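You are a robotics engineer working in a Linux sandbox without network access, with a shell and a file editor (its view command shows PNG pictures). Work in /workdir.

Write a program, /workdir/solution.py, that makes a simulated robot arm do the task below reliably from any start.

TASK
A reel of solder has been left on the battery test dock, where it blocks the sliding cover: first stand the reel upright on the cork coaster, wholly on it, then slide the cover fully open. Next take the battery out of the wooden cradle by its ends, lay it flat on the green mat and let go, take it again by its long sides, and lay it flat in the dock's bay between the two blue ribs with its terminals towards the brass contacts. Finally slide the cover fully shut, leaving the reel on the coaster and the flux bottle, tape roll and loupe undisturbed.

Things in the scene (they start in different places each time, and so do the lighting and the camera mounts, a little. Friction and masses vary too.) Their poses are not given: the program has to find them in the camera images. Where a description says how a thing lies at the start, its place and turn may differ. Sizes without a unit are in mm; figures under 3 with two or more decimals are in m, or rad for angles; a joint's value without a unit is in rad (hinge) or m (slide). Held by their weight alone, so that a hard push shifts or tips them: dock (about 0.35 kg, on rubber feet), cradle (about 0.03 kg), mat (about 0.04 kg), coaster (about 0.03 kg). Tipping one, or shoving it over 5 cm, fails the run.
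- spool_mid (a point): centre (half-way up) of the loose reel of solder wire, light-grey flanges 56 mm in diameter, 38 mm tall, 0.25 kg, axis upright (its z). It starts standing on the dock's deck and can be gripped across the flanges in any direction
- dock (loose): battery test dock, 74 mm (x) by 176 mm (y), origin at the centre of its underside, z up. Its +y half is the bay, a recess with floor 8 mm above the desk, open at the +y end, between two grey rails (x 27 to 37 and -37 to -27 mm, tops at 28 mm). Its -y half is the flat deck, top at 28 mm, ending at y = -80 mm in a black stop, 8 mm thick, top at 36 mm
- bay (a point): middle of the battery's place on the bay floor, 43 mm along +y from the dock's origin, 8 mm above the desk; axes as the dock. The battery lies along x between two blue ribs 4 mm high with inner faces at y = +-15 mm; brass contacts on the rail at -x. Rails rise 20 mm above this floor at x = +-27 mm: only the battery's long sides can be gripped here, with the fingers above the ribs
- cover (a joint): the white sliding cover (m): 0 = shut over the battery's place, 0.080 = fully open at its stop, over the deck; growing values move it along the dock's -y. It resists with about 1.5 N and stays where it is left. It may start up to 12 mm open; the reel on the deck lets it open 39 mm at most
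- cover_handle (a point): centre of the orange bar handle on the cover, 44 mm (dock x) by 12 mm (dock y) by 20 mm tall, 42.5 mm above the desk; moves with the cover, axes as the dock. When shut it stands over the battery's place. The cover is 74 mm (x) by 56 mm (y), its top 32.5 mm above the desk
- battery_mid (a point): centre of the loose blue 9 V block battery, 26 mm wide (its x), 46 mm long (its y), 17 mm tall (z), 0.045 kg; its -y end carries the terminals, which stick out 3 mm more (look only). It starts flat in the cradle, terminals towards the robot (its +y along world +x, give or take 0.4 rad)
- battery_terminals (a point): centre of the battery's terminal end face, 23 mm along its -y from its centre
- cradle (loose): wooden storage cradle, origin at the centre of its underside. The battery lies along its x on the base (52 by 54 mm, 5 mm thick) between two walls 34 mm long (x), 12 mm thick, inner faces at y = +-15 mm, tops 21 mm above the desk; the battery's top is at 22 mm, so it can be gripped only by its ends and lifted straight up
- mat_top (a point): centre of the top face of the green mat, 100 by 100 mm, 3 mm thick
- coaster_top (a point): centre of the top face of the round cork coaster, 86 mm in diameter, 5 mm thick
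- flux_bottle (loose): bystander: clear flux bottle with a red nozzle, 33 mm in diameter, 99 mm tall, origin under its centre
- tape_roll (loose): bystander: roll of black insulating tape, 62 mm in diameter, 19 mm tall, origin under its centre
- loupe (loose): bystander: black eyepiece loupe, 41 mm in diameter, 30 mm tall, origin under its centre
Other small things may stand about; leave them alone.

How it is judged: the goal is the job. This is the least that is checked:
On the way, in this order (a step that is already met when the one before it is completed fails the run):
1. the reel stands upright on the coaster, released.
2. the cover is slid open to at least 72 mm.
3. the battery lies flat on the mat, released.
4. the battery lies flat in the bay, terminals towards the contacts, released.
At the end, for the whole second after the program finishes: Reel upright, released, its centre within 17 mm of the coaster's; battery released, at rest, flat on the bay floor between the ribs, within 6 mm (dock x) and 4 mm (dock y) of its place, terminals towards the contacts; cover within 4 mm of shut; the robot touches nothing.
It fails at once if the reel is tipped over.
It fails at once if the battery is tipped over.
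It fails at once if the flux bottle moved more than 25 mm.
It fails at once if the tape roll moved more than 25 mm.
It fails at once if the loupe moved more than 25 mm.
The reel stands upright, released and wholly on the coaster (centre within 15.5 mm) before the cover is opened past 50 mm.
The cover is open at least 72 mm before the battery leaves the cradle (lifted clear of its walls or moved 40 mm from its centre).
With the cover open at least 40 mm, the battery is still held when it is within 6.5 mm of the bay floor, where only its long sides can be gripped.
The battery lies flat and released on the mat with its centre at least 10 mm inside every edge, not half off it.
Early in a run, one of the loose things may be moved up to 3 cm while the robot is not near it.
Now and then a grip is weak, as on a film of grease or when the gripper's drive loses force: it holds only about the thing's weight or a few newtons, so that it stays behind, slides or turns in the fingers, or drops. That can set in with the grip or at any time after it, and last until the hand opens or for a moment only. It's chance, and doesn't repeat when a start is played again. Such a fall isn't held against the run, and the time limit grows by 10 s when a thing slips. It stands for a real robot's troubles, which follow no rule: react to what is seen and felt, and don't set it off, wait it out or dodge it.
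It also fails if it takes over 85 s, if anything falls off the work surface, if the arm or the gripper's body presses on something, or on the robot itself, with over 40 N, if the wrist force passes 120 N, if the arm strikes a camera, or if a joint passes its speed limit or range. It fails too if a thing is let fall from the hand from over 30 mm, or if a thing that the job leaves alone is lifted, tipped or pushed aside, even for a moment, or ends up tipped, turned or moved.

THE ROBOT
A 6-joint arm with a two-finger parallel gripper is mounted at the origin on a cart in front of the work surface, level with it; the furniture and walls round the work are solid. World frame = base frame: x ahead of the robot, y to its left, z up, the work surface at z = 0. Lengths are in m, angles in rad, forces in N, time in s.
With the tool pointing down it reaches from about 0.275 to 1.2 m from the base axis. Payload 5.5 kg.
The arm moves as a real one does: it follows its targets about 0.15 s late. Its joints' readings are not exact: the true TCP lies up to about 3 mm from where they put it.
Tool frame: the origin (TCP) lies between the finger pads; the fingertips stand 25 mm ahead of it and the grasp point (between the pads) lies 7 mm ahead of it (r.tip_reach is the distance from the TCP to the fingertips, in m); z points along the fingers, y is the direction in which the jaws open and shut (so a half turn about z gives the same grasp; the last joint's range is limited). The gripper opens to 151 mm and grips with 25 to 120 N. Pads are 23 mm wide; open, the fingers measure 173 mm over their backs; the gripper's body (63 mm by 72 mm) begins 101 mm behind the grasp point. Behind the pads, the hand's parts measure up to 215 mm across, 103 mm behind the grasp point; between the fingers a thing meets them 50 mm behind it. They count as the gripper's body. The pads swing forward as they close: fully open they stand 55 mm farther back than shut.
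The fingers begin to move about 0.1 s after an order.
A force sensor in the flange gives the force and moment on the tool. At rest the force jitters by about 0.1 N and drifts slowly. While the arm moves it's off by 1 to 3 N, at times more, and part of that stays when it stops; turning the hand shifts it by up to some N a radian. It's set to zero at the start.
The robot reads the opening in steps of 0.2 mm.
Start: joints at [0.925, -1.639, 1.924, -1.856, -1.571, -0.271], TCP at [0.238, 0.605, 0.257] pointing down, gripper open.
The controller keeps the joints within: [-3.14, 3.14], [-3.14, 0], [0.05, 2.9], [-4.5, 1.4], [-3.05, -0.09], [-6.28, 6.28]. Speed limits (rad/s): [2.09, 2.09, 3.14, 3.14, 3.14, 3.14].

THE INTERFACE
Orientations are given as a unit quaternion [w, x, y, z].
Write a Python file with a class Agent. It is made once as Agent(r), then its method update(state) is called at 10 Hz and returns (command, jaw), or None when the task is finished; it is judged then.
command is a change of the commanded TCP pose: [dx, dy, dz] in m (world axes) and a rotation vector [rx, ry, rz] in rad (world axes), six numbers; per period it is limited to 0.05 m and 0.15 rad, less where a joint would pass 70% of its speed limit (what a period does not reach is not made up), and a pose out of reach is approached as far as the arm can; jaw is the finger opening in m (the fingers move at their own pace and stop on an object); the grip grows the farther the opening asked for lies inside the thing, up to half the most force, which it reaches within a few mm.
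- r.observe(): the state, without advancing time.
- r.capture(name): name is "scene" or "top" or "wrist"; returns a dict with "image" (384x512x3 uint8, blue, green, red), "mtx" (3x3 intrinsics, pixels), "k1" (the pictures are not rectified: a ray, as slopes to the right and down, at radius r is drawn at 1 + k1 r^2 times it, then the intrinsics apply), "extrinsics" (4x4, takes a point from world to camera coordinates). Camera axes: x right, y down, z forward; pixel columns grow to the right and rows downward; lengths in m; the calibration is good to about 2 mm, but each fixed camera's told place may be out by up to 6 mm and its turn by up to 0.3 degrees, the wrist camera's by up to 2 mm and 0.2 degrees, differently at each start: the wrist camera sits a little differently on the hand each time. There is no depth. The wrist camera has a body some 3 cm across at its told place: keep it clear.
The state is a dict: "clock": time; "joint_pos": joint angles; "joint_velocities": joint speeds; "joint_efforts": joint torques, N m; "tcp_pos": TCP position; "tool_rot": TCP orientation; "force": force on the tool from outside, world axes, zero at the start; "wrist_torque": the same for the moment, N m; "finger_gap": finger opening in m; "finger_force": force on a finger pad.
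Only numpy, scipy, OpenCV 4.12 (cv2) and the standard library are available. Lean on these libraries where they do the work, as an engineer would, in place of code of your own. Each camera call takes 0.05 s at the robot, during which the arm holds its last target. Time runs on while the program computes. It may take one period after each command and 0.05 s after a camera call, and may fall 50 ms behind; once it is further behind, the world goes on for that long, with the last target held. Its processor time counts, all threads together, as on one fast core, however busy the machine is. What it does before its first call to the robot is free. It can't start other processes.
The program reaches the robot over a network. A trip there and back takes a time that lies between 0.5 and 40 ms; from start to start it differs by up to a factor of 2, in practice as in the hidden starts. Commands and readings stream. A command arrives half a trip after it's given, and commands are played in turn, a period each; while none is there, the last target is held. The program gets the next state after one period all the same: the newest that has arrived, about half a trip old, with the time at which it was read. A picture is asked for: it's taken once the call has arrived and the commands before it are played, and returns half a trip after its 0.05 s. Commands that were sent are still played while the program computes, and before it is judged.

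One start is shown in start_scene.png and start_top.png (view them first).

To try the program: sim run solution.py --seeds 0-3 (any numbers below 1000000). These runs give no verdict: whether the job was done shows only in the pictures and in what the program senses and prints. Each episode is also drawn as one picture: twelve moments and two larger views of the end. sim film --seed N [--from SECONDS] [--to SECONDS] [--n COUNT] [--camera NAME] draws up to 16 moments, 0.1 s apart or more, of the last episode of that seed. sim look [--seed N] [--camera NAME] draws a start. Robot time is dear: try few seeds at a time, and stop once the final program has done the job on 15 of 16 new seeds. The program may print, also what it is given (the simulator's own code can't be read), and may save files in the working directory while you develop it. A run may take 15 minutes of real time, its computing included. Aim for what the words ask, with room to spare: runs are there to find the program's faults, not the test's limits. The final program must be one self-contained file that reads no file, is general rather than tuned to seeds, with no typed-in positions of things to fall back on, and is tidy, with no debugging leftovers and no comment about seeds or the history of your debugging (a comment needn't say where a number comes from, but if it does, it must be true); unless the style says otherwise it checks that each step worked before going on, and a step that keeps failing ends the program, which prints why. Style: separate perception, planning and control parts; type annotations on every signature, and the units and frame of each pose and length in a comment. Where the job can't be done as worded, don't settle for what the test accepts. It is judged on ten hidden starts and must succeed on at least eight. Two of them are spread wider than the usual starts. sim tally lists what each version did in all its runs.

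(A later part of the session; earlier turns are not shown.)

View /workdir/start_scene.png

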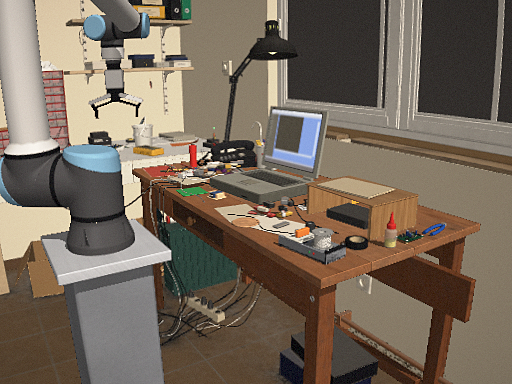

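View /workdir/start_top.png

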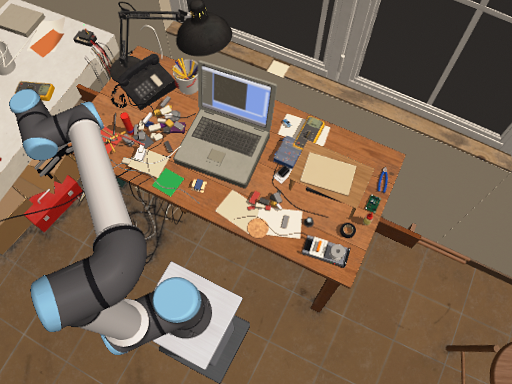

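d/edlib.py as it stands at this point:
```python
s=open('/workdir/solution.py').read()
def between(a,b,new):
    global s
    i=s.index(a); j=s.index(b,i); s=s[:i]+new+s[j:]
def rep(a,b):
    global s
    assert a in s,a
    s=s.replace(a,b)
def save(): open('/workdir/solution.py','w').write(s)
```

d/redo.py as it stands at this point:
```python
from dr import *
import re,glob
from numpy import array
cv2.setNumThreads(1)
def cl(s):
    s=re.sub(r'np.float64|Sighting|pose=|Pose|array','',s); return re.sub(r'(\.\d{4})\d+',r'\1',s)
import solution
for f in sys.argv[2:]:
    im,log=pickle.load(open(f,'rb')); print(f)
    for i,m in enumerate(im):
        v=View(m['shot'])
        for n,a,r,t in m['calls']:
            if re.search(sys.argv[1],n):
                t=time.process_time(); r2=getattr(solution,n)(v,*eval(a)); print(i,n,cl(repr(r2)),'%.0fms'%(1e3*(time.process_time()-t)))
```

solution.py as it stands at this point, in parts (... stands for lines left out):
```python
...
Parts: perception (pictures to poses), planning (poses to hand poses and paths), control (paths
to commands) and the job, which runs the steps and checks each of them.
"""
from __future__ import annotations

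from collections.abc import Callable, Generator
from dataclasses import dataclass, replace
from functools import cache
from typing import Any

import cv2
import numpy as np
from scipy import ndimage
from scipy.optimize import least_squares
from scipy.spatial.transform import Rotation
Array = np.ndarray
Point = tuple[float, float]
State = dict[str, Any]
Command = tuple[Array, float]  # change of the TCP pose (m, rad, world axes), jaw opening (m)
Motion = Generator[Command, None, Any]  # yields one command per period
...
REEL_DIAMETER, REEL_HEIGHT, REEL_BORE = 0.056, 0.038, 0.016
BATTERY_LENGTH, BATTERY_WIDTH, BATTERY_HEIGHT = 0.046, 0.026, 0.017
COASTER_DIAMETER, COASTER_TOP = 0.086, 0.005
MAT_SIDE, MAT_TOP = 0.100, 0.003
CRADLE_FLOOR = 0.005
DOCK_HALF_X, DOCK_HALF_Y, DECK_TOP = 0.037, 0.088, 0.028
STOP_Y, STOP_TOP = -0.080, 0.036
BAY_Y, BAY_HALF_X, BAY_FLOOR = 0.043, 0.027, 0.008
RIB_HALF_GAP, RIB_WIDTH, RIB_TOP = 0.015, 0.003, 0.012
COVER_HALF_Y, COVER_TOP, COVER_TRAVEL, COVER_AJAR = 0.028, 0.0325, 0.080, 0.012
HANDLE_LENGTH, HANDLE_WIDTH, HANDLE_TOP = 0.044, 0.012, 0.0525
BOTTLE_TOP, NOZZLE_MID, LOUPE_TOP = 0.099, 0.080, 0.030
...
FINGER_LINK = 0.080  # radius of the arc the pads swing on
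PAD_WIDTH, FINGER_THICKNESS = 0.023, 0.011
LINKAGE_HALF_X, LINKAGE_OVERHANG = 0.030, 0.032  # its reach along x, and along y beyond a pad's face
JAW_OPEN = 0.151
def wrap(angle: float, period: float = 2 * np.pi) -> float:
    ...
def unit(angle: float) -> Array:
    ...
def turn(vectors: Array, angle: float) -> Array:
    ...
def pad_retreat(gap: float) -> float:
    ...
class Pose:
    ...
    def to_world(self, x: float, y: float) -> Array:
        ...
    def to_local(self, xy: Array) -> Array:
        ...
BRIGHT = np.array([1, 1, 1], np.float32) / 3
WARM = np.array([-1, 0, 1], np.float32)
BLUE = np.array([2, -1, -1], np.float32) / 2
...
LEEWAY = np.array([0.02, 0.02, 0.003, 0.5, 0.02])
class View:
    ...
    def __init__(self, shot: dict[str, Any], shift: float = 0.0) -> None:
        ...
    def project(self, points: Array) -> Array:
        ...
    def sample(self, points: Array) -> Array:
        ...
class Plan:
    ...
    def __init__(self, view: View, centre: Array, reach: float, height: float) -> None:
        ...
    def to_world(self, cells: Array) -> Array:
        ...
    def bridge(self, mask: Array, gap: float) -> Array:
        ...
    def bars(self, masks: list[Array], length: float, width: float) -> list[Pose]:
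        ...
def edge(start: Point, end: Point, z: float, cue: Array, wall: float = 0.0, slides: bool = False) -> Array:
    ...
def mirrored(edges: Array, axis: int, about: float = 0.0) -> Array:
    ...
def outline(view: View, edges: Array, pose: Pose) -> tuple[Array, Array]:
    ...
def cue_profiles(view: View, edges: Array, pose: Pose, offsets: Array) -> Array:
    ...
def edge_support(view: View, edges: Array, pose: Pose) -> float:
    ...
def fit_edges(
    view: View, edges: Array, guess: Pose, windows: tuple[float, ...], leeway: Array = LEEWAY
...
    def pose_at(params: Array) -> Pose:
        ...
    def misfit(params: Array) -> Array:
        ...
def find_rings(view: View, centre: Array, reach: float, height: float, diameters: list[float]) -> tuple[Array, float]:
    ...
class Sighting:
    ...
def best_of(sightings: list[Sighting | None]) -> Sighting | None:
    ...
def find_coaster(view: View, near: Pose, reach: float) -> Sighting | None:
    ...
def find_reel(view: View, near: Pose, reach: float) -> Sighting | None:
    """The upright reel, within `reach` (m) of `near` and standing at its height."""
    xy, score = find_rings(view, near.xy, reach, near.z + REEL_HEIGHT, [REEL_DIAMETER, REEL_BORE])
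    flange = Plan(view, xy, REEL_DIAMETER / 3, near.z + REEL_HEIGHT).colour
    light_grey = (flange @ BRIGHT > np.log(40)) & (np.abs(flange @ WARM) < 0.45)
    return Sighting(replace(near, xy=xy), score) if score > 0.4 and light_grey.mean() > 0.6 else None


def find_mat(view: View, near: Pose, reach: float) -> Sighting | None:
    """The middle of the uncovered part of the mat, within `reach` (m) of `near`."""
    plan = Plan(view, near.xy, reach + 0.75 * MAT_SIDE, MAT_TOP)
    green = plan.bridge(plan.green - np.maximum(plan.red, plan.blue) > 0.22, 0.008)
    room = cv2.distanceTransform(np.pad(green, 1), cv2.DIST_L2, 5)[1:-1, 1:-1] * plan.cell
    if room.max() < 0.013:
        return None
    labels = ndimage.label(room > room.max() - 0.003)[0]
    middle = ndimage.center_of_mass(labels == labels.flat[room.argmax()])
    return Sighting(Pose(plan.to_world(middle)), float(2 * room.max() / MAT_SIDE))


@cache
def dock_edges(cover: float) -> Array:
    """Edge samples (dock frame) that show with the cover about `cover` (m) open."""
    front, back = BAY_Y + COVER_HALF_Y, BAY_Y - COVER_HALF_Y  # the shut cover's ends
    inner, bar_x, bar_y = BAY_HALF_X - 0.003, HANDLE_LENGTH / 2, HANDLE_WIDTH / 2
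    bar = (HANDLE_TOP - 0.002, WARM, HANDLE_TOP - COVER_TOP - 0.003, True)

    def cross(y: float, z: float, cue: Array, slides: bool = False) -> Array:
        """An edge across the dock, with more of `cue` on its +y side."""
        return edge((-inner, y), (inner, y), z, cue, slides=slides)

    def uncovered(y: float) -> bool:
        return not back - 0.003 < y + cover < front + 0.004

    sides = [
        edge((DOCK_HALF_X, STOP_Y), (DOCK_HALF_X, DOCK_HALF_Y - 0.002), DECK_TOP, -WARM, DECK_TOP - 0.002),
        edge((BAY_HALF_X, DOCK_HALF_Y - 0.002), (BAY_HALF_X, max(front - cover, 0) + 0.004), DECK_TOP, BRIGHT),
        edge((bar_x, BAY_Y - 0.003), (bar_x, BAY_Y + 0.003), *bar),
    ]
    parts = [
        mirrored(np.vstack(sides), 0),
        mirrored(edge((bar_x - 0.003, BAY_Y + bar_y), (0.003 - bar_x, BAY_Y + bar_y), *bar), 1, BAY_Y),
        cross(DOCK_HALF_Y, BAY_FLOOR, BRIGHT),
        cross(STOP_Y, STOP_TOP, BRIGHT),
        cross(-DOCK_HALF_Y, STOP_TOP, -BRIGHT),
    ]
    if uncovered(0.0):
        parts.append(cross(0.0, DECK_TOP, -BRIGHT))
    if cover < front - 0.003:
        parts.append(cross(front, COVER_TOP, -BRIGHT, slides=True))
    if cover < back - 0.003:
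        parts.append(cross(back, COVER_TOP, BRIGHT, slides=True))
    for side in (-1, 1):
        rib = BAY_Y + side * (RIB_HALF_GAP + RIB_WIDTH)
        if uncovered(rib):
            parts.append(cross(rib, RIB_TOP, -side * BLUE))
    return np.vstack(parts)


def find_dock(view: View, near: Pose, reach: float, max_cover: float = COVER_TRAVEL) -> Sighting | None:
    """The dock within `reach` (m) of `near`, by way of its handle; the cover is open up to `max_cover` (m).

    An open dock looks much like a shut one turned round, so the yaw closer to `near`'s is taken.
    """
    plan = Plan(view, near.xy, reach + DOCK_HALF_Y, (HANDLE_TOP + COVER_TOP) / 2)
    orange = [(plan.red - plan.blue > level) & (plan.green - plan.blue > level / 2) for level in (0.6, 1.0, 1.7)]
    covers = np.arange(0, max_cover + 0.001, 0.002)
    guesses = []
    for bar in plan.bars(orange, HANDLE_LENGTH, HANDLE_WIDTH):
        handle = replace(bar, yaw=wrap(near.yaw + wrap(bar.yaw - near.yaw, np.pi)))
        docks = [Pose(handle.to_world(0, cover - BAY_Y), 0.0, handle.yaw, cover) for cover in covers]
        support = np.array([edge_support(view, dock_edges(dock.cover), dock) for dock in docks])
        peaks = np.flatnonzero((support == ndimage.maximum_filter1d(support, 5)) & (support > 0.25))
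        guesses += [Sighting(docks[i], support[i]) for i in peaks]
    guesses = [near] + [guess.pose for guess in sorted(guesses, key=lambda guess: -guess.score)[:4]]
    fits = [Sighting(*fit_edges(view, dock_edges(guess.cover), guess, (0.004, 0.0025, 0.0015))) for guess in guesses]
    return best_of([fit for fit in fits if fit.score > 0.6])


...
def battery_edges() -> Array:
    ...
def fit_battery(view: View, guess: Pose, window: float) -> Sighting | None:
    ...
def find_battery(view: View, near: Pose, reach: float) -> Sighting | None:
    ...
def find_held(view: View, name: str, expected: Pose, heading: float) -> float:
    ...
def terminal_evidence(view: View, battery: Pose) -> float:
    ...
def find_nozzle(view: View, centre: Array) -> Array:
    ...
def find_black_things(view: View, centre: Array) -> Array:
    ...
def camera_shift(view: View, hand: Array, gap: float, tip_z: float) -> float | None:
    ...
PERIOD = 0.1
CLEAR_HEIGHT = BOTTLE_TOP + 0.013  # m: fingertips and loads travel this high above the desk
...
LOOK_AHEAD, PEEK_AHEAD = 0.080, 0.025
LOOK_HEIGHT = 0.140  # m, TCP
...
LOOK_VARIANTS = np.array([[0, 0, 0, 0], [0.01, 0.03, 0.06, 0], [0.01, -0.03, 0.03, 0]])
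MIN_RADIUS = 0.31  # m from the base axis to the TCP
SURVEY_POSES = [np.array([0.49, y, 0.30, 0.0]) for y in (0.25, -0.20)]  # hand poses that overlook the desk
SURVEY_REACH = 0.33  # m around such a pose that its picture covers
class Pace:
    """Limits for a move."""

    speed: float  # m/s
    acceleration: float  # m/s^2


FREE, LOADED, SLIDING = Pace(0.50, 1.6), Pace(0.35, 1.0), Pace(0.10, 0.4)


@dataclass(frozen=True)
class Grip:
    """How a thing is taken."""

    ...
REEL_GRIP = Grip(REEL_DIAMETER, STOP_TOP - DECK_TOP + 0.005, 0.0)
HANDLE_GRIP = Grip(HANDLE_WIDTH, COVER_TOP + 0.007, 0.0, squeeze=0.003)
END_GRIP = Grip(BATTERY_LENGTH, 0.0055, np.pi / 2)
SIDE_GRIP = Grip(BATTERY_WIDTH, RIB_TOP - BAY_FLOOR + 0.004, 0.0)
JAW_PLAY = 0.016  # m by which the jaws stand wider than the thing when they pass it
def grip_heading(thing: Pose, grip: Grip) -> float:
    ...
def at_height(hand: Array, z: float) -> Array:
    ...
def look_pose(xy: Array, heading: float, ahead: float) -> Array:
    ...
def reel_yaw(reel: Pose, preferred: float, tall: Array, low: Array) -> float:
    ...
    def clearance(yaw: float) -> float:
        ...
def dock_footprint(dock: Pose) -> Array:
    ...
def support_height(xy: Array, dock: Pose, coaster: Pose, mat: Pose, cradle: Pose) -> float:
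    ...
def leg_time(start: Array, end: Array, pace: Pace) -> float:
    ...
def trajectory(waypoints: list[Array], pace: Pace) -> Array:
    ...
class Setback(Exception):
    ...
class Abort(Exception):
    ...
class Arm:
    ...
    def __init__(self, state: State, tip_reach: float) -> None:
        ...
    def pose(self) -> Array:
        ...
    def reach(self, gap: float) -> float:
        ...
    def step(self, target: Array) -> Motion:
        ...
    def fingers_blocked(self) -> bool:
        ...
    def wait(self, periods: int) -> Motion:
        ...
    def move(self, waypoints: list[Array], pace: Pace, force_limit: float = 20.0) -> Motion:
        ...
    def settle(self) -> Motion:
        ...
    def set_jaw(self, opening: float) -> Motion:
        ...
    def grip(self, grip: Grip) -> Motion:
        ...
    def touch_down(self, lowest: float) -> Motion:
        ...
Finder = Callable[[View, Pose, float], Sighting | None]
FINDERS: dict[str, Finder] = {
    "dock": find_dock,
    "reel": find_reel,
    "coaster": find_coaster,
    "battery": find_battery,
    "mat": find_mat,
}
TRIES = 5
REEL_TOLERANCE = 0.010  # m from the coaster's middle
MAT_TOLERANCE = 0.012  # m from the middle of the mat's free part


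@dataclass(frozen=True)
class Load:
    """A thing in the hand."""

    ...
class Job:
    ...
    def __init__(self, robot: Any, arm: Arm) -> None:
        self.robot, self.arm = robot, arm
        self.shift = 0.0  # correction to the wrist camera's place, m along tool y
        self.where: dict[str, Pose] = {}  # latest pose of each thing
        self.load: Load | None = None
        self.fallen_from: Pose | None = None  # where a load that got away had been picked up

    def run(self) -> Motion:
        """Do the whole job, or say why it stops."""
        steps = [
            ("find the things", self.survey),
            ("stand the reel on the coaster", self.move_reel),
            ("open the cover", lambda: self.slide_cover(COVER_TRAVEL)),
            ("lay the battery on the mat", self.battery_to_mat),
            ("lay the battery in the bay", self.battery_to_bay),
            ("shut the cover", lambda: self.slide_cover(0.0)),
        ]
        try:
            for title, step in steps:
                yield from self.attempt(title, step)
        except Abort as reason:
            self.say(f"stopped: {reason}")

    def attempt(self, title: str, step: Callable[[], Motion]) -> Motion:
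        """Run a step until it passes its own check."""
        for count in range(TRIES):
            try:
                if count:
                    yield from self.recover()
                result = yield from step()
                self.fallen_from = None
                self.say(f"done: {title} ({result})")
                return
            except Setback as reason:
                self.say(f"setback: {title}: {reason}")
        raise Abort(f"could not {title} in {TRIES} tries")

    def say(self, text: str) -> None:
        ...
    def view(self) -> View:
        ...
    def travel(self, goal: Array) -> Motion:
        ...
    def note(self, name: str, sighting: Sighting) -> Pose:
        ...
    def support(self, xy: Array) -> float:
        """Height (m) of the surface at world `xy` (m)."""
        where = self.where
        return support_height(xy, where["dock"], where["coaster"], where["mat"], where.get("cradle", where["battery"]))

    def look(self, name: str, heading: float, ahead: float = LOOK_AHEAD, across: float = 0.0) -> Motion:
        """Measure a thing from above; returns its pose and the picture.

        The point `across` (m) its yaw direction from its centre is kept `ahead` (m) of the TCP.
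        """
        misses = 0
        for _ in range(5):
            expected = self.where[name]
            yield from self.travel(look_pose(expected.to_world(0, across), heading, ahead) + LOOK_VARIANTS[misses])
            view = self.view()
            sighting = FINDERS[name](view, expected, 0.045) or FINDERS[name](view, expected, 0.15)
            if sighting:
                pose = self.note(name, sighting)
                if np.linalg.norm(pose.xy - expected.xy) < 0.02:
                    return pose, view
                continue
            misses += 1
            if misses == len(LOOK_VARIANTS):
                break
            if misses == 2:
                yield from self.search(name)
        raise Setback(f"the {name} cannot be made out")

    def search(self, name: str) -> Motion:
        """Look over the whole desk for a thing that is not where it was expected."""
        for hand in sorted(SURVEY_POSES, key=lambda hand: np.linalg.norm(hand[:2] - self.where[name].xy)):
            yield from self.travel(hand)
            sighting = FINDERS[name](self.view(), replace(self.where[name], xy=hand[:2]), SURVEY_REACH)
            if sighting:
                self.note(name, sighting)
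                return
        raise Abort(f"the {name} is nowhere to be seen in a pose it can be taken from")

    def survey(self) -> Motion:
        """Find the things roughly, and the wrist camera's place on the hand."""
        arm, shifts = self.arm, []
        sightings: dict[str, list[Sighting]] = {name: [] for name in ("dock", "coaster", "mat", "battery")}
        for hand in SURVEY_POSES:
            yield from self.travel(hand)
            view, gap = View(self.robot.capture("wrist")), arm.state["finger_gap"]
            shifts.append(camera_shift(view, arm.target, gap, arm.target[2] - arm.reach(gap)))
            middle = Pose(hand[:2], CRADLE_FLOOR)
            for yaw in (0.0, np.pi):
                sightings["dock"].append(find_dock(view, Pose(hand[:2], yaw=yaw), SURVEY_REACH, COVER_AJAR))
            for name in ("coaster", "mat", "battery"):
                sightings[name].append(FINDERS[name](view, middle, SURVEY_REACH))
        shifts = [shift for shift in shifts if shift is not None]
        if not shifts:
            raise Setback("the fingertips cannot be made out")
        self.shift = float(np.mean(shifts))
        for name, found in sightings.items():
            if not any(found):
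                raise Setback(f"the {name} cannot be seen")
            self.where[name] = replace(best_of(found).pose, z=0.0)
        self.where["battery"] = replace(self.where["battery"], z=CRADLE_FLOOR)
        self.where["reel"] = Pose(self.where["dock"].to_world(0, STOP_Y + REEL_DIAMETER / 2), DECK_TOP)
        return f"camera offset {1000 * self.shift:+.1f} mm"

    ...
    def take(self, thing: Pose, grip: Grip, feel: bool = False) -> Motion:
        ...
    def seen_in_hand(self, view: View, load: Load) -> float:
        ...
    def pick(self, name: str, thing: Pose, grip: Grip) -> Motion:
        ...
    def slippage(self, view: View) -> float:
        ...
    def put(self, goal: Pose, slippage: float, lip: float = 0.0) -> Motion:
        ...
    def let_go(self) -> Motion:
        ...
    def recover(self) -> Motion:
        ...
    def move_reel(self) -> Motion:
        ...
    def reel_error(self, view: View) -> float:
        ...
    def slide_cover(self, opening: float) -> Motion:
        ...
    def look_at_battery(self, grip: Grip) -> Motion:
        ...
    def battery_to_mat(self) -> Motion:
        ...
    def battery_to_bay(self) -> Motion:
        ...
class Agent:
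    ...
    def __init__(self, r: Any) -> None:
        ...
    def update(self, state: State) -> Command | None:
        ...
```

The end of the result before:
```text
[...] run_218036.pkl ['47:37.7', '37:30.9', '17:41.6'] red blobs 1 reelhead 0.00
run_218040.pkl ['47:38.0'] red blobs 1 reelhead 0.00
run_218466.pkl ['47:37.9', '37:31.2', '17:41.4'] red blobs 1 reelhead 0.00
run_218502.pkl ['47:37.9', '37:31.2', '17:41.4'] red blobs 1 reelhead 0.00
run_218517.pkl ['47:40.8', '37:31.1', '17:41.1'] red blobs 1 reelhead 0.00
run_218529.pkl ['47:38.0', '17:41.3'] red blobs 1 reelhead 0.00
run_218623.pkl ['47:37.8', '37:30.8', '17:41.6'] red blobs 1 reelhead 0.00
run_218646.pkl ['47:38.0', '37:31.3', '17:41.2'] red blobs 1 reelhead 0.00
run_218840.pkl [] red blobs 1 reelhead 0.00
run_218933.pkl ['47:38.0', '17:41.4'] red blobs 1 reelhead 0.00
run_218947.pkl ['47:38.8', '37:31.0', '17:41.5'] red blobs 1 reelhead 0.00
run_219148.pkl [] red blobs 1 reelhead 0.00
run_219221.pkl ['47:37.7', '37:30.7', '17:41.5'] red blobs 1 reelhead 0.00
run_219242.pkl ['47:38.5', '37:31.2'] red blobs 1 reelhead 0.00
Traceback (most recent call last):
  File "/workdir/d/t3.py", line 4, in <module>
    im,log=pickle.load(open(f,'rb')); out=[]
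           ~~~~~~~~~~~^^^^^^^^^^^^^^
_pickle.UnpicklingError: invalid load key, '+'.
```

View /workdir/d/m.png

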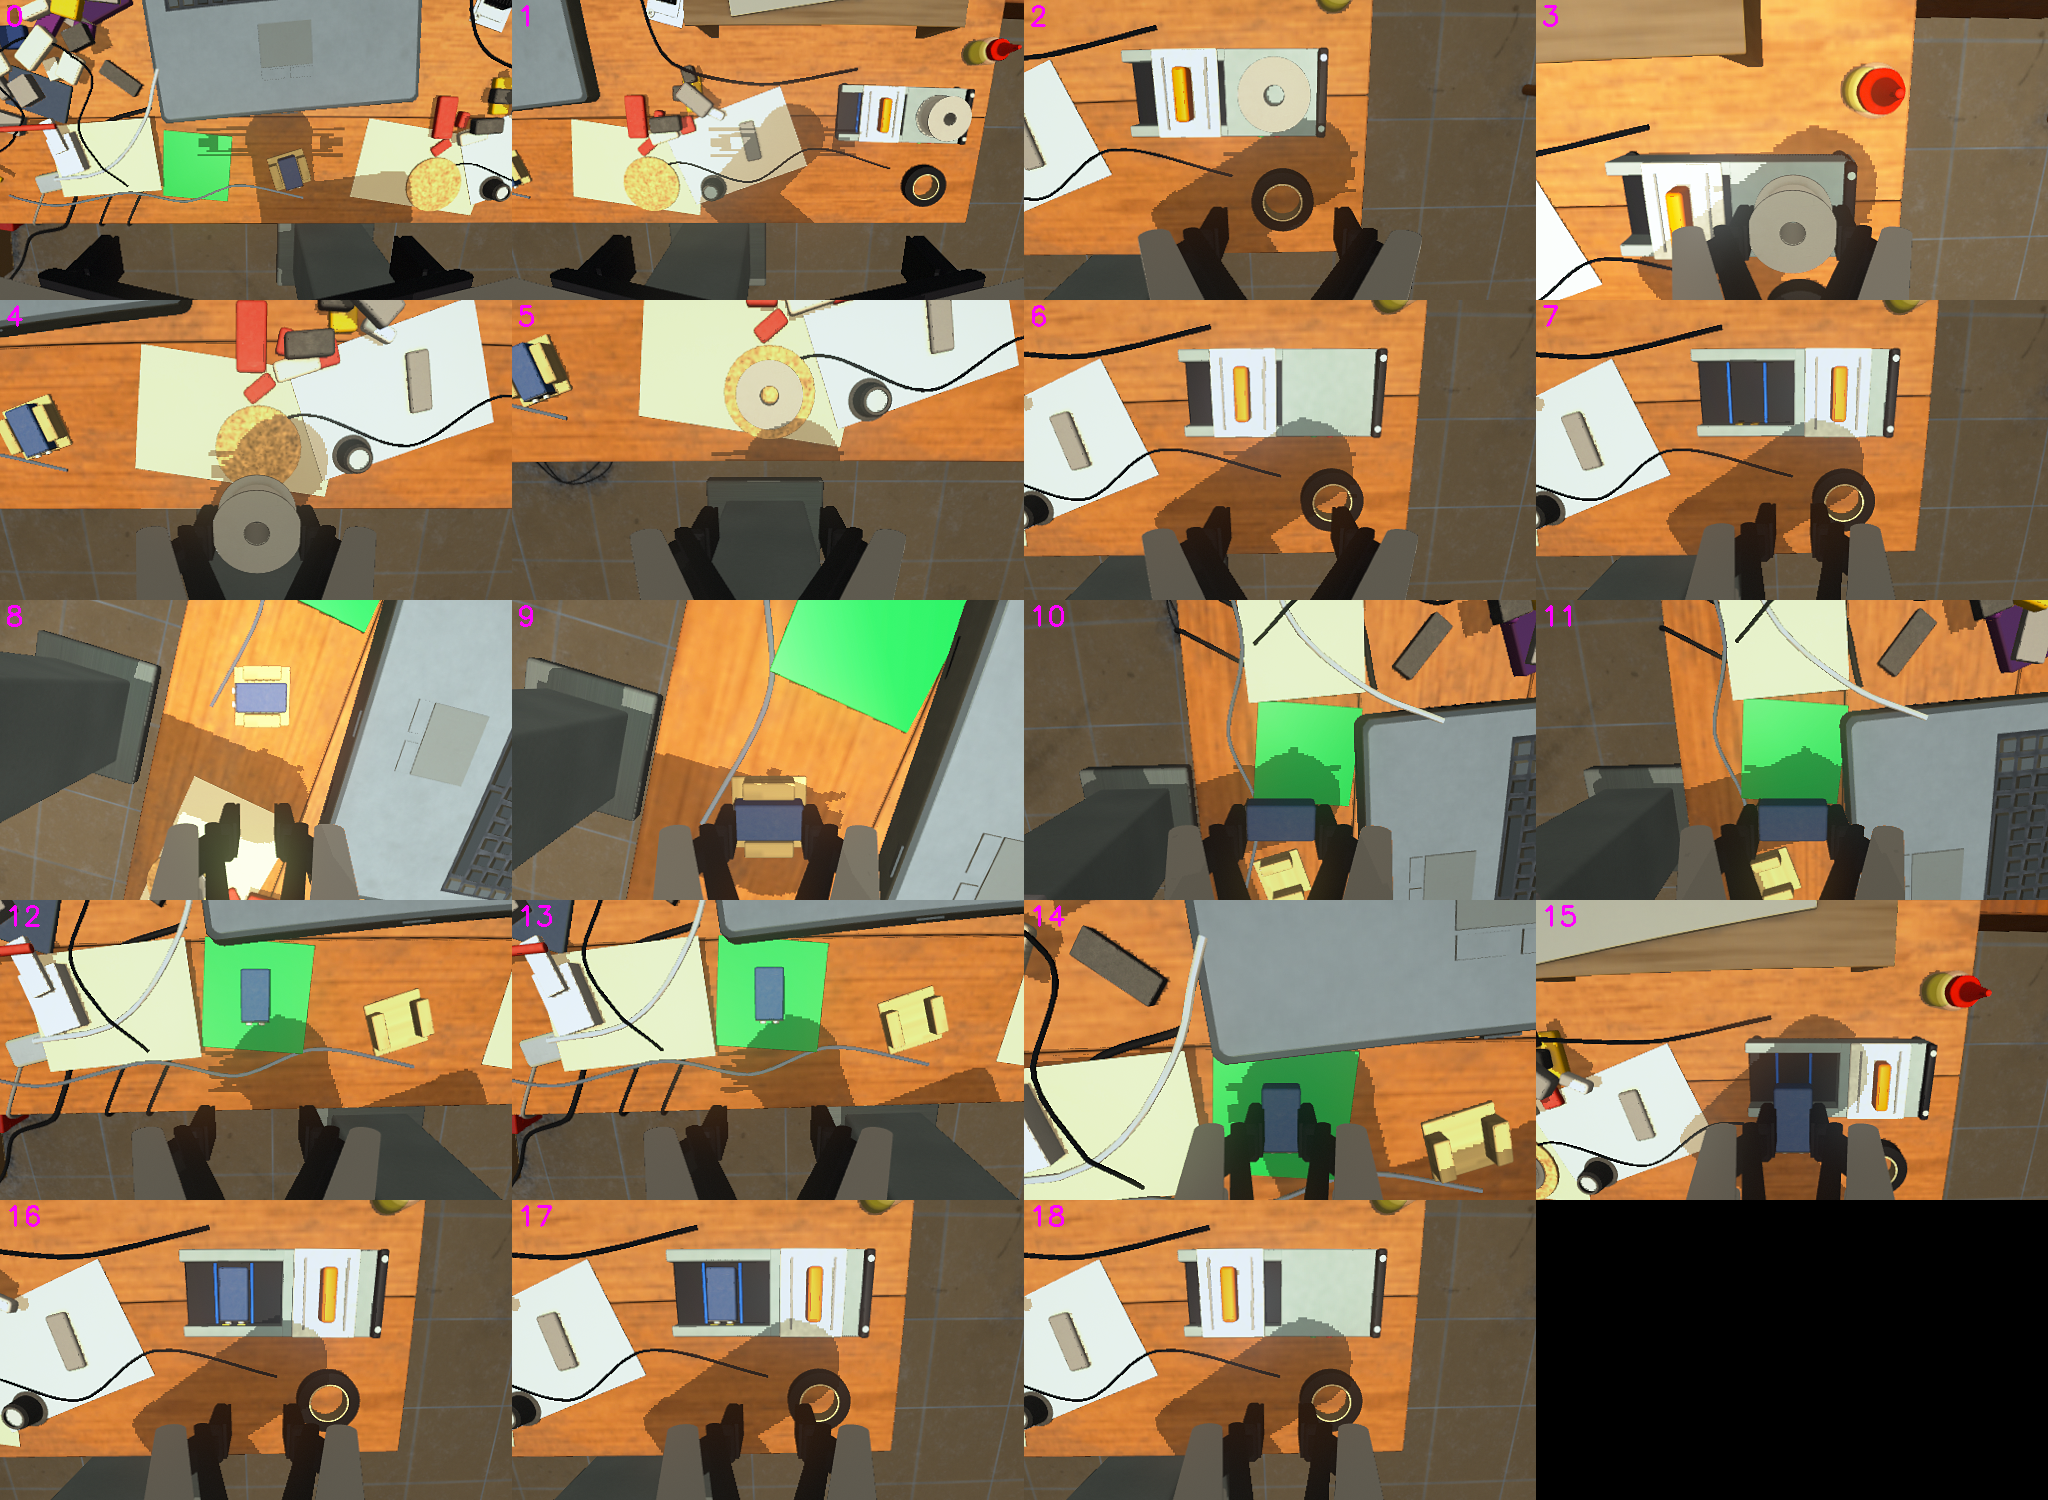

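```bash
cd /workdir/d; rm run_219385.pkl; cat > ed8.py <<'E'
from edlib import *
rep("if fit.score > 0.6])","if fit.score > 0.5])")
between("def find_mat(","@cache\ndef dock_edges",'''def find_mat(view: View, near: Pose, reach: float) -> Sighting | None:
    """The spot within `reach` (m) of `near` that is farthest from the mat's edges and from what covers it."""
    plan = Plan(view, near.xy, reach + 0.75 * MAT_SIDE, MAT_TOP)
    green = plan.bridge(plan.green - np.maximum(plan.red, plan.blue) > 0.22, 0.008)
    contours = cv2.findContours(green, cv2.RETR_EXTERNAL, cv2.CHAIN_APPROX_SIMPLE)[0]
    if not contours:
        return None
    whole = cv2.fillConvexPoly(np.zeros_like(green), cv2.convexHull(max(contours, key=cv2.contourArea)), 1)
    inside, free, covered = (
        cv2.distanceTransform(np.pad(mask, 1), cv2.DIST_L2, 5)[1:-1, 1:-1] * plan.cell
        for mask in (whole, green, 1 - green)
    )
    room = np.minimum(inside, free - covered + 0.010)  # the edges count for more
    if room.max() < 0.013:
        return None
    labels = ndimage.label(room > room.max() - 0.003)[0]
    middle = ndimage.center_of_mass(labels == labels.flat[room.argmax()])
    return Sighting(Pose(plan.to_world(middle)), float(2 * room.max() / MAT_SIDE))


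''')
rep("from functools import cache","from functools import cache, partial")
rep("lambda: self.slide_cover(COVER_TRAVEL)","partial(self.slide_cover, COVER_TRAVEL)")
rep("lambda: self.slide_cover(0.0)","partial(self.slide_cover, 0.0)")
rep("        self.load: Load | None = None\n","        self.setbacks = 0  # in the current step\n        self.load: Load | None = None\n")
rep("""        for count in range(TRIES):
            try:
                if count:""","""        for count in range(TRIES):
            self.setbacks = count
            try:
                if count:""")
rep("""            yield from self.travel(hand)
            view, gap""","""            yield from self.travel(hand + LOOK_VARIANTS[self.setbacks % len(LOOK_VARIANTS)])
            view, gap""")
rep("The point `across` (m) its yaw direction from its centre is kept `ahead` (m) of the TCP.","The hand stops `ahead` (m) short of a point that lies `across` (m) to the left of the thing's\n        centre, seen along its yaw.")
rep("self.shift = 0.0  # correction","self.shift = 0.0  # correction") 
rep("m from the middle of the mat's free part","m from the spot chosen on the mat")
rep("FREE, LOADED, SLIDING =","FREE, LOADED, GENTLE =")
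s2=__import__('edlib'); s2.s=s2.s.replace("SLIDING","GENTLE")
save()
E
python3 ed8.py; python3 redo.py find_mat run_218034.pkl run_218517.pkl run_219396.pkl run_218502.pkl; cd ..; awk 'length>120' solution.py; python3 -m pyflakes solution.py; sed -n 322,760p solution.py
```

```text
run_218034.pkl
0 find_mat ((xy=([0.4546, 0.3855]), z=0.0, yaw=0.0, cover=0.0), score=0.5243) 59ms
1 find_mat None 11ms
10 find_mat ((xy=([0.4518, 0.3825]), z=0.0, yaw=0.0, cover=0.0), score=0.4793) 5ms
run_218517.pkl
0 find_mat ((xy=([0.4477, 0.3654]), z=0.0, yaw=0.0, cover=0.0), score=0.9075) 70ms
1 find_mat None 16ms
12 find_mat ((xy=([0.4508, 0.3619]), z=0.0, yaw=0.0, cover=0.0), score=0.8518) 6ms
run_219396.pkl
0 find_mat ((xy=([0.4614, 0.3429]), z=0.0, yaw=0.0, cover=0.0), score=1.0180) 21ms
1 find_mat None 10ms
10 find_mat ((xy=([0.488 , 0.3355]), z=0.0, yaw=0.0, cover=0.0), score=1.0615) 5ms
11 find_mat ((xy=([0.4868, 0.3349]), z=0.0, yaw=0.0, cover=0.0), score=1.0615) 4ms
run_218502.pkl
0 find_mat ((xy=([0.4421, 0.3748]), z=0.0, yaw=0.0, cover=0.0), score=0.7556) 29ms
1 find_mat None 13ms
12 find_mat ((xy=([0.4444, 0.368 ]), z=0.0, yaw=0.0, cover=0.0), score=0.7076) 5ms
    middle = ndimage.center_of_mass(labels == labels.flat[room.argmax()])
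    return Sighting(Pose(plan.to_world(middle)), float(2 * room.max() / MAT_SIDE))


@cache
def dock_edges(cover: float) -> Array:
    """Edge samples (dock frame) that show with the cover about `cover` (m) open."""
    front, back = BAY_Y + COVER_HALF_Y, BAY_Y - COVER_HALF_Y  # the shut cover's ends
    inner, bar_x, bar_y = BAY_HALF_X - 0.003, HANDLE_LENGTH / 2, HANDLE_WIDTH / 2
    bar = (HANDLE_TOP - 0.002, WARM, HANDLE_TOP - COVER_TOP - 0.003, True)

    def cross(y: float, z: float, cue: Array, slides: bool = False) -> Array:
        """An edge across the dock, with more of `cue` on its +y side."""
        return edge((-inner, y), (inner, y), z, cue, slides=slides)

    def uncovered(y: float) -> bool:
        return not back - 0.003 < y + cover < front + 0.004

    sides = [
        edge((DOCK_HALF_X, STOP_Y), (DOCK_HALF_X, DOCK_HALF_Y - 0.002), DECK_TOP, -WARM, DECK_TOP - 0.002),
        edge((BAY_HALF_X, DOCK_HALF_Y - 0.002), (BAY_HALF_X, max(front - cover, 0) + 0.004), DECK_TOP, BRIGHT),
        edge((bar_x, BAY_Y - 0.003), (bar_x, BAY_Y + 0.003), *bar),
    ]
    parts = [
        mirrored(np.vstack(sides), 0),
        mirrored(edge((bar_x - 0.003, BAY_Y + bar_y), (0.003 - bar_x, BAY_Y + bar_y), *bar), 1, BAY_Y),
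        cross(DOCK_HALF_Y, BAY_FLOOR, BRIGHT),
        cross(STOP_Y, STOP_TOP, BRIGHT),
        cross(-DOCK_HALF_Y, STOP_TOP, -BRIGHT),
    ]
    if uncovered(0.0):
        parts.append(cross(0.0, DECK_TOP, -BRIGHT))
    if cover < front - 0.003:
        parts.append(cross(front, COVER_TOP, -BRIGHT, slides=True))
    if cover < back - 0.003:
        parts.append(cross(back, COVER_TOP, BRIGHT, slides=True))
    for side in (-1, 1):
        rib = BAY_Y + side * (RIB_HALF_GAP + RIB_WIDTH)
        if uncovered(rib):
            parts.append(cross(rib, RIB_TOP, -side * BLUE))
    return np.vstack(parts)


def find_dock(view: View, near: Pose, reach: float, max_cover: float = COVER_TRAVEL) -> Sighting | None:
    """The dock within `reach` (m) of `near`, by way of its handle; the cover is open up to `max_cover` (m).

    An open dock looks much like a shut one turned round, so the yaw closer to `near`'s is taken.
    """
    plan = Plan(view, near.xy, reach + DOCK_HALF_Y, (HANDLE_TOP + COVER_TOP) / 2)
    orange = [(plan.red - plan.blue > level) & (plan.green - plan.blue > level / 2) for level in (0.6, 1.0, 1.7)]
    covers = np.arange(0, max_cover + 0.001, 0.002)
    guesses = []
    for bar in plan.bars(orange, HANDLE_LENGTH, HANDLE_WIDTH):
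        handle = replace(bar, yaw=wrap(near.yaw + wrap(bar.yaw - near.yaw, np.pi)))
        docks = [Pose(handle.to_world(0, cover - BAY_Y), 0.0, handle.yaw, cover) for cover in covers]
        support = np.array([edge_support(view, dock_edges(dock.cover), dock) for dock in docks])
        peaks = np.flatnonzero((support == ndimage.maximum_filter1d(support, 5)) & (support > 0.25))
        guesses += [Sighting(docks[i], support[i]) for i in peaks]
    guesses = [near] + [guess.pose for guess in sorted(guesses, key=lambda guess: -guess.score)[:4]]
    fits = [Sighting(*fit_edges(view, dock_edges(guess.cover), guess, (0.004, 0.0025, 0.0015))) for guess in guesses]
    return best_of([fit for fit in fits if fit.score > 0.5])


@cache
def battery_edges() -> Array:
    """Samples of the battery's outline, with x along its length."""
    x, y, corner = BATTERY_LENGTH / 2, BATTERY_WIDTH / 2, 0.003
    body = (BATTERY_HEIGHT - 0.001, BLUE, BATTERY_HEIGHT - 0.002)
    ends = mirrored(edge((x, corner - y), (x, y - corner), *body), 0)
    return np.vstack([ends, mirrored(edge((x - corner, y), (corner - x, y), *body), 1)])


def fit_battery(view: View, guess: Pose, window: float) -> Sighting | None:
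    """The battery, whose outline lies within `window` (m) of where `guess` puts it."""
    pose, score = fit_edges(view, battery_edges(), guess, (window, 0.002, 0.0015), LEEWAY * [1, 1, 0, 1, 0])
    return Sighting(pose, score) if score > 0.4 else None


def find_battery(view: View, near: Pose, reach: float) -> Sighting | None:
    """The flat battery within `reach` (m) of `near`; of its two yaws, the one closer to `near`'s."""
    plan = Plan(view, near.xy, reach + BATTERY_LENGTH, near.z + BATTERY_HEIGHT - 0.001)
    blueness = np.minimum(plan.blue - plan.red, 2 * (plan.blue - plan.green))
    blue = [(blueness > level) & (blueness < level + 0.8) for level in (0.12, 0.25, 0.4)]  # the ribs are bluer
    blue = [plan.bridge(cv2.morphologyEx(np.uint8(mask), cv2.MORPH_OPEN, np.ones((4, 4))), 0.005) for mask in blue]
    guesses = [
        Pose(bar.xy, near.z, near.yaw + wrap(bar.yaw - near.yaw, np.pi))
        for bar in plan.bars(blue, BATTERY_LENGTH, BATTERY_WIDTH)
    ]
    return best_of([fit_battery(view, guess, 0.004) for guess in guesses])


def find_held(view: View, name: str, expected: Pose, heading: float) -> float:
    """How far (m, along `heading`) a gripped thing shows from `expected`; NaN if it does not show."""
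    if name == "reel":
        sighting = find_reel(view, expected, 0.015)
    else:
        free = np.abs(turn(battery_edges()[:, 3:5], expected.yaw) @ unit(heading)) > 0.7  # not behind a finger
        sighting = Sighting(*fit_edges(view, battery_edges()[free], expected, (0.006, 0.002), LEEWAY * [1, 1, 0, 0, 0]))
    if sighting is None or sighting.score < 0.3:
        return np.nan
    return float((sighting.pose.xy - expected.xy) @ unit(heading))


def terminal_evidence(view: View, battery: Pose) -> float:
    """Positive if the two silver studs show at the end `battery.yaw` points away from, else negative."""
    x, y = np.meshgrid(BATTERY_LENGTH / 2 + np.array([0.0012, 0.002]), [-0.0065, 0.0065, -0.012, 0.0, 0.012])
    evidence = 0.0
    for end in (-1, 1):
        flat = battery.xy + turn(np.dstack([end * x, y]), battery.yaw)
        colour = view.sample(np.dstack([flat, np.full_like(x, battery.z + BATTERY_HEIGHT / 2)])).mean(1)
        contrast = np.linalg.norm(colour[:2, None] - colour[None, 2:], axis=-1)
        evidence -= end * float(np.median(np.nan_to_num(contrast)))
    return evidence


def find_nozzle(view: View, centre: Array) -> Array:
    """World xy (n, 2; m) of whatever near `centre` (m) is as red as the flux bottle's nozzle."""
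    plan = Plan(view, centre, 0.13, NOZZLE_MID)
    red = ndimage.binary_opening(plan.red - plan.green > 1.3, iterations=2)
    return plan.to_world(np.argwhere(red))


def find_black_things(view: View, centre: Array) -> Array:
    """World xy (n, 2; m) of whatever near `centre` (m) is as black as the loupe and the tape roll."""
    plan = Plan(view, centre, 0.07, LOUPE_TOP / 2)
    black = ndimage.binary_opening(plan.colour.max(-1) < np.log(60), iterations=3)
    return plan.to_world(np.argwhere(black))


def camera_shift(view: View, hand: Array, gap: float, tip_z: float) -> float | None:
    """How far (m, tool y) the wrist camera sits from its told place, judged by the fingertips.

    `hand` is the hand pose, `gap` the jaw opening and `tip_z` the fingertips' height (m).
    """
    tip = edge((-0.35 * PAD_WIDTH, gap / 2), (0.35 * PAD_WIDTH, gap / 2), 0.0, -BRIGHT)
    fingers = Pose(hand[:2], tip_z, hand[3])
    fitted, score = fit_edges(view, mirrored(tip, 1), fingers, (0.006, 0.003, 0.002), LEEWAY * [0, 1, 10, 0, 0])
    return float(fingers.to_local(fitted.xy)[1]) if score > 0.7 else None


# ======================================================================================
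# Planning
# ======================================================================================

PERIOD = 0.1
CLEAR_HEIGHT = BOTTLE_TOP + 0.013  # m: fingertips and loads travel this high above the desk
# Distances (m) along the heading from the TCP to a thing being looked at. With a load, the hand
# stays over the place it is bound for, where a fall does least harm, and peeks past it.
LOOK_AHEAD, PEEK_AHEAD = 0.080, 0.025
LOOK_HEIGHT = 0.140  # m, TCP
# Changes to the hand pose for a further look, so that shadows and glare fall elsewhere.
LOOK_VARIANTS = np.array([[0, 0, 0, 0], [0.01, 0.03, 0.06, 0], [0.01, -0.03, 0.03, 0]])
MIN_RADIUS = 0.31  # m from the base axis to the TCP
SURVEY_POSES = [np.array([0.49, y, 0.30, 0.0]) for y in (0.25, -0.20)]  # hand poses that overlook the desk
SURVEY_REACH = 0.33  # m around such a pose that its picture covers


@dataclass(frozen=True)
class Pace:
    """Limits for a move."""

    speed: float  # m/s
    acceleration: float  # m/s^2


FREE, LOADED, GENTLE = Pace(0.50, 1.6), Pace(0.35, 1.0), Pace(0.10, 0.4)


@dataclass(frozen=True)
class Grip:
    """How a thing is taken."""

    width: float  # m between the gripped faces
    tip_height: float  # m from the thing's underside up to the fingertips
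    turn: float  # rad from the thing's yaw to the heading, modulo a half turn
    squeeze: float = 0.009  # m by which the opening asked for lies inside the thing


REEL_GRIP = Grip(REEL_DIAMETER, STOP_TOP - DECK_TOP + 0.005, 0.0)
HANDLE_GRIP = Grip(HANDLE_WIDTH, COVER_TOP + 0.007, 0.0, squeeze=0.003)
END_GRIP = Grip(BATTERY_LENGTH, 0.0055, np.pi / 2)
SIDE_GRIP = Grip(BATTERY_WIDTH, RIB_TOP - BAY_FLOOR + 0.004, 0.0)
JAW_PLAY = 0.016  # m by which the jaws stand wider than the thing when they pass it


def grip_heading(thing: Pose, grip: Grip) -> float:
    """Of the two headings (rad) that give this grip, the one that points away from the robot."""
    outward = grip.turn / 2
    return outward + wrap(thing.yaw + grip.turn - outward, np.pi)


def at_height(hand: Array, z: float) -> Array:
    """The hand pose with its TCP at height `z` (m)."""
    return np.array([hand[0], hand[1], z, hand[3]])


def look_pose(xy: Array, heading: float, ahead: float) -> Array:
    """Hand pose that has the world point `xy` (m) `ahead` (m) of the TCP, in the camera's view."""
    tcp = xy - ahead * unit(heading)
    return np.array([*(tcp * max(1.0, MIN_RADIUS / np.linalg.norm(tcp))), LOOK_HEIGHT, heading])


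def reel_yaw(reel: Pose, preferred: float, tall: Array, low: Array) -> float:
    """Grip direction (rad) near `preferred` that keeps the hand off obstacles.

    `tall` ones could meet the linkage and `low` ones the fingers; both are world xy (n, 2; m).
    """
    face = (REEL_DIAMETER + JAW_PLAY) / 2
    hazards = (tall, [LINKAGE_HALF_X, face + LINKAGE_OVERHANG]), (low, [PAD_WIDTH / 2, face + FINGER_THICKNESS])

    def clearance(yaw: float) -> float:
        hand = replace(reel, yaw=yaw)
        return min((np.abs(hand.to_local(points)) - half).max(axis=1).min(initial=0.015) for points, half in hazards)

    return max(preferred + 0.3 * np.array([0, 1, -1, 2, -2, 3, -3, 4, -4, 5, -5]), key=clearance)


def dock_footprint(dock: Pose) -> Array:
    """World xy (n, 2; m) of a grid of points that covers the dock."""
    grid = np.mgrid[-DOCK_HALF_X:DOCK_HALF_X:9j, -DOCK_HALF_Y:DOCK_HALF_Y:19j].reshape(2, -1).T
    return dock.xy + turn(grid, dock.yaw)


def support_height(xy: Array, dock: Pose, coaster: Pose, mat: Pose, cradle: Pose) -> float:
    """Height (m) of the surface that a thing with its centre at world `xy` (m) rests on."""
    x, y = dock.to_local(xy)
    if abs(x) < DOCK_HALF_X and abs(y) < DOCK_HALF_Y:
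        if abs(y - BAY_Y + dock.cover) < COVER_HALF_Y:
            return COVER_TOP
        return BAY_FLOOR if y > 0 and abs(x) < BAY_HALF_X else DECK_TOP
    for thing, radius, top in ((cradle, 0.02, CRADLE_FLOOR), (coaster, 0.05, COASTER_TOP), (mat, 0.06, MAT_TOP)):
        if np.linalg.norm(xy - thing.xy) < radius:
            return top
    return 0.0


def leg_time(start: Array, end: Array, pace: Pace) -> float:
    """Duration (s) of a smooth move between two hand poses, well inside the joints' speed limits."""
    distance = np.linalg.norm(end[:3] - start[:3])
    line = np.linspace(start, end, 11)
    base = np.unwrap(np.arctan2(line[:, 1], line[:, 0]))
    base_turn, wrist_turn = (10 * np.abs(np.diff(angle)).max() for angle in (base, line[:, 3] - base))
    steady = max(distance / pace.speed, abs(end[3] - start[3]) / 1.4, base_turn / 1.15, wrist_turn / 1.9)
    return float(max(1.5 * steady, np.sqrt(6 * distance / pace.acceleration), PERIOD))


def trajectory(waypoints: list[Array], pace: Pace) -> Array:
    """Hand poses, one per period, through the waypoints; legs overlap a little to round the corners."""
    legs = np.diff(waypoints, axis=0)
    durations = np.array([leg_time(a, b, pace) for a, b in zip(waypoints, waypoints[1:])])
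    overlaps = 0.35 * np.minimum(durations[:-1], durations[1:])
    starts = np.concatenate([[0.0], np.cumsum(durations[:-1] - overlaps)])
    times = np.arange(1, np.ceil((starts[-1] + durations[-1]) / PERIOD) + 1) * PERIOD
    phase = np.clip((times[:, None] - starts) / durations, 0, 1)
    return waypoints[0] + (3 * phase**2 - 2 * phase**3) @ legs


# ======================================================================================
# Control
# ======================================================================================


class Setback(Exception):
    """A try at a step went wrong, and the step may be tried again."""


class Abort(Exception):
    """The job cannot be finished."""


class Arm:
    """Moves the hand and watches the force and the grip; its motions yield one command per period."""

    def __init__(self, state: State, tip_reach: float) -> None:
        """`tip_reach` is the distance from the TCP to the shut fingertips, m."""
        self.state, self.tip_reach = state, tip_reach
        self.target = self.pose()  # commanded hand pose
        self.jaw = JAW_OPEN  # commanded opening, m
        self.gripping = False

    def pose(self) -> Array:
        """The measured hand pose."""
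        x_axis = Rotation.from_quat(self.state["tool_rot"], scalar_first=True).apply([1, 0, 0])
        return np.array([*self.state["tcp_pos"], np.arctan2(x_axis[1], x_axis[0])])

    def reach(self, gap: float) -> float:
        """Distance (m) from the TCP down to the fingertips at an opening of `gap` (m)."""
        return self.tip_reach - pad_retreat(gap)

    def step(self, target: Array) -> Motion:
        """Command one hand pose for one period."""
        change = target - self.target
        self.target = target.copy()
        yield np.array([*change[:3], 0.0, 0.0, change[3]]), self.jaw
        if self.gripping and not self.fingers_blocked():
            self.gripping = False
            raise Setback("it slipped out of the fingers")

    def fingers_blocked(self) -> bool:
        """Whether something keeps the fingers from closing as far as they were told."""
        return self.state["finger_gap"] > self.jaw + 0.001 or self.state["finger_force"] > 3.0

    def wait(self, periods: int) -> Motion:
        """Hold the target."""
        for _ in range(periods):
            yield from self.step(self.target)

    def move(self, waypoints: list[Array], pace: Pace, force_limit: float = 20.0) -> Motion:
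        """Follow hand poses; back off if the force changes by more than `force_limit` (N)."""
        calm, trail = self.state["force"], [self.pose()]
        for target in trajectory([self.target, *waypoints], pace):
            yield from self.step(target)
            trail.append(self.pose())
            if np.linalg.norm(self.state["force"] - calm) > force_limit:
                back = trail[max(0, len(trail) - 3)]
                yield from self.step(np.array([*back[:3], self.target[3]]))
                yield from self.wait(3)
                raise Setback("the hand met something in its way")

    def settle(self) -> Motion:
        """Wait for the arm to stand still, and make up for any motion its controller left out."""
        for _ in range(3):
            for _ in range(10):
                yield from self.wait(1)
                if np.abs(self.state["joint_velocities"]).max() < 0.012:
                    break
            error = self.pose() - self.target
            error[3] = wrap(error[3])
            if np.linalg.norm(error[:3]) < 0.001 and abs(error[3]) < 0.005:
                return
            goal, self.target = self.target, self.target + error
            yield from self.move([goal], LOADED)

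    def set_jaw(self, opening: float) -> Motion:
        """Move the fingers towards `opening` (m) and wait until they stop."""
        self.jaw, self.gripping = opening, False
        yield from self.wait(2)
        for _ in range(12):
            gap = self.state["finger_gap"]
            yield from self.wait(1)
            if abs(self.state["finger_gap"] - gap) < 0.0005 or abs(self.state["finger_gap"] - opening) < 0.0005:
                return

    def grip(self, grip: Grip) -> Motion:
        """Close on a thing, and check that it is there."""
        yield from self.set_jaw(grip.width - grip.squeeze)
        gap = self.state["finger_gap"]
        if not self.fingers_blocked() or gap > grip.width + 0.003:
            raise Setback(f"the fingers closed to {1000 * gap:.0f} mm on a {1000 * grip.width:.0f} mm thing")
        self.gripping = True

    def touch_down(self, lowest: float) -> Motion:
        """Creep down until contact is felt, at most to TCP height `lowest` (m); returns whether it was."""
        readings = [self.state["force"][2]]
        while self.target[2] > lowest:
            yield from self.step(self.target - [0, 0, 0.0006, 0])
            if self.state["force"][2] - np.median(readings[-4:]) > 3.0:
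                yield from self.step(at_height(self.target, self.pose()[2] + 0.0002))
                return True
            readings.append(self.state["force"][2])
        return False


# ======================================================================================
# The job
# ======================================================================================

Finder = Callable[[View, Pose, float], Sighting | None]
FINDERS: dict[str, Finder] = {
    "dock": find_dock,
    "reel": find_reel,
    "coaster": find_coaster,
    "battery": find_battery,
    "mat": find_mat,
}
TRIES = 5
REEL_TOLERANCE = 0.010  # m from the coaster's middle
MAT_TOLERANCE = 0.012  # m from the spot chosen on the mat


@dataclass(frozen=True)
class Load:
    """A thing in the hand."""

    name: str
    origin: Pose  # where it was picked up
    hang: float  # m from the TCP down to the thing's underside
    turn: float  # rad from the heading to the thing's yaw
    seen: float = 0.0  # m ahead of the TCP at which the camera saw it as it was gripped


class Job:
    """The task's steps, each of which is checked and, if need be, tried again."""

    def __init__(self, robot: Any, arm: Arm) -> None:
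        self.robot, self.arm = robot, arm
        self.shift = 0.0  # correction to the wrist camera's place, m along tool y
        self.where: dict[str, Pose] = {}  # latest pose of each thing
        self.setbacks = 0  # in the current step
        self.load: Load | None = None
        self.fallen_from: Pose | None = None  # where a load that got away had been picked up

    def run(self) -> Motion:
        """Do the whole job, or say why it stops."""
        steps = [
            ("find the things", self.survey),
            ("stand the reel on the coaster", self.move_reel),
            ("open the cover", partial(self.slide_cover, COVER_TRAVEL)),
            ("lay the battery on the mat", self.battery_to_mat),
            ("lay the battery in the bay", self.battery_to_bay),
            ("shut the cover", partial(self.slide_cover, 0.0)),
        ]
        try:
            for title, step in steps:
                yield from self.attempt(title, step)
        except Abort as reason:
            self.say(f"stopped: {reason}")

    def attempt(self, title: str, step: Callable[[], Motion]) -> Motion:
        """Run a step until it passes its own check."""
        for count in range(TRIES):
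            self.setbacks = count
            try:
                if count:
                    yield from self.recover()
                result = yield from step()
                self.fallen_from = None
                self.say(f"done: {title} ({result})")
                return
            except Setback as reason:
                self.say(f"setback: {title}: {reason}")
        raise Abort(f"could not {title} in {TRIES} tries")

    def say(self, text: str) -> None:
        """Report progress."""
        print(f"{self.arm.state['clock']:5.1f} s  {text}")

    # ---- looking ----
```

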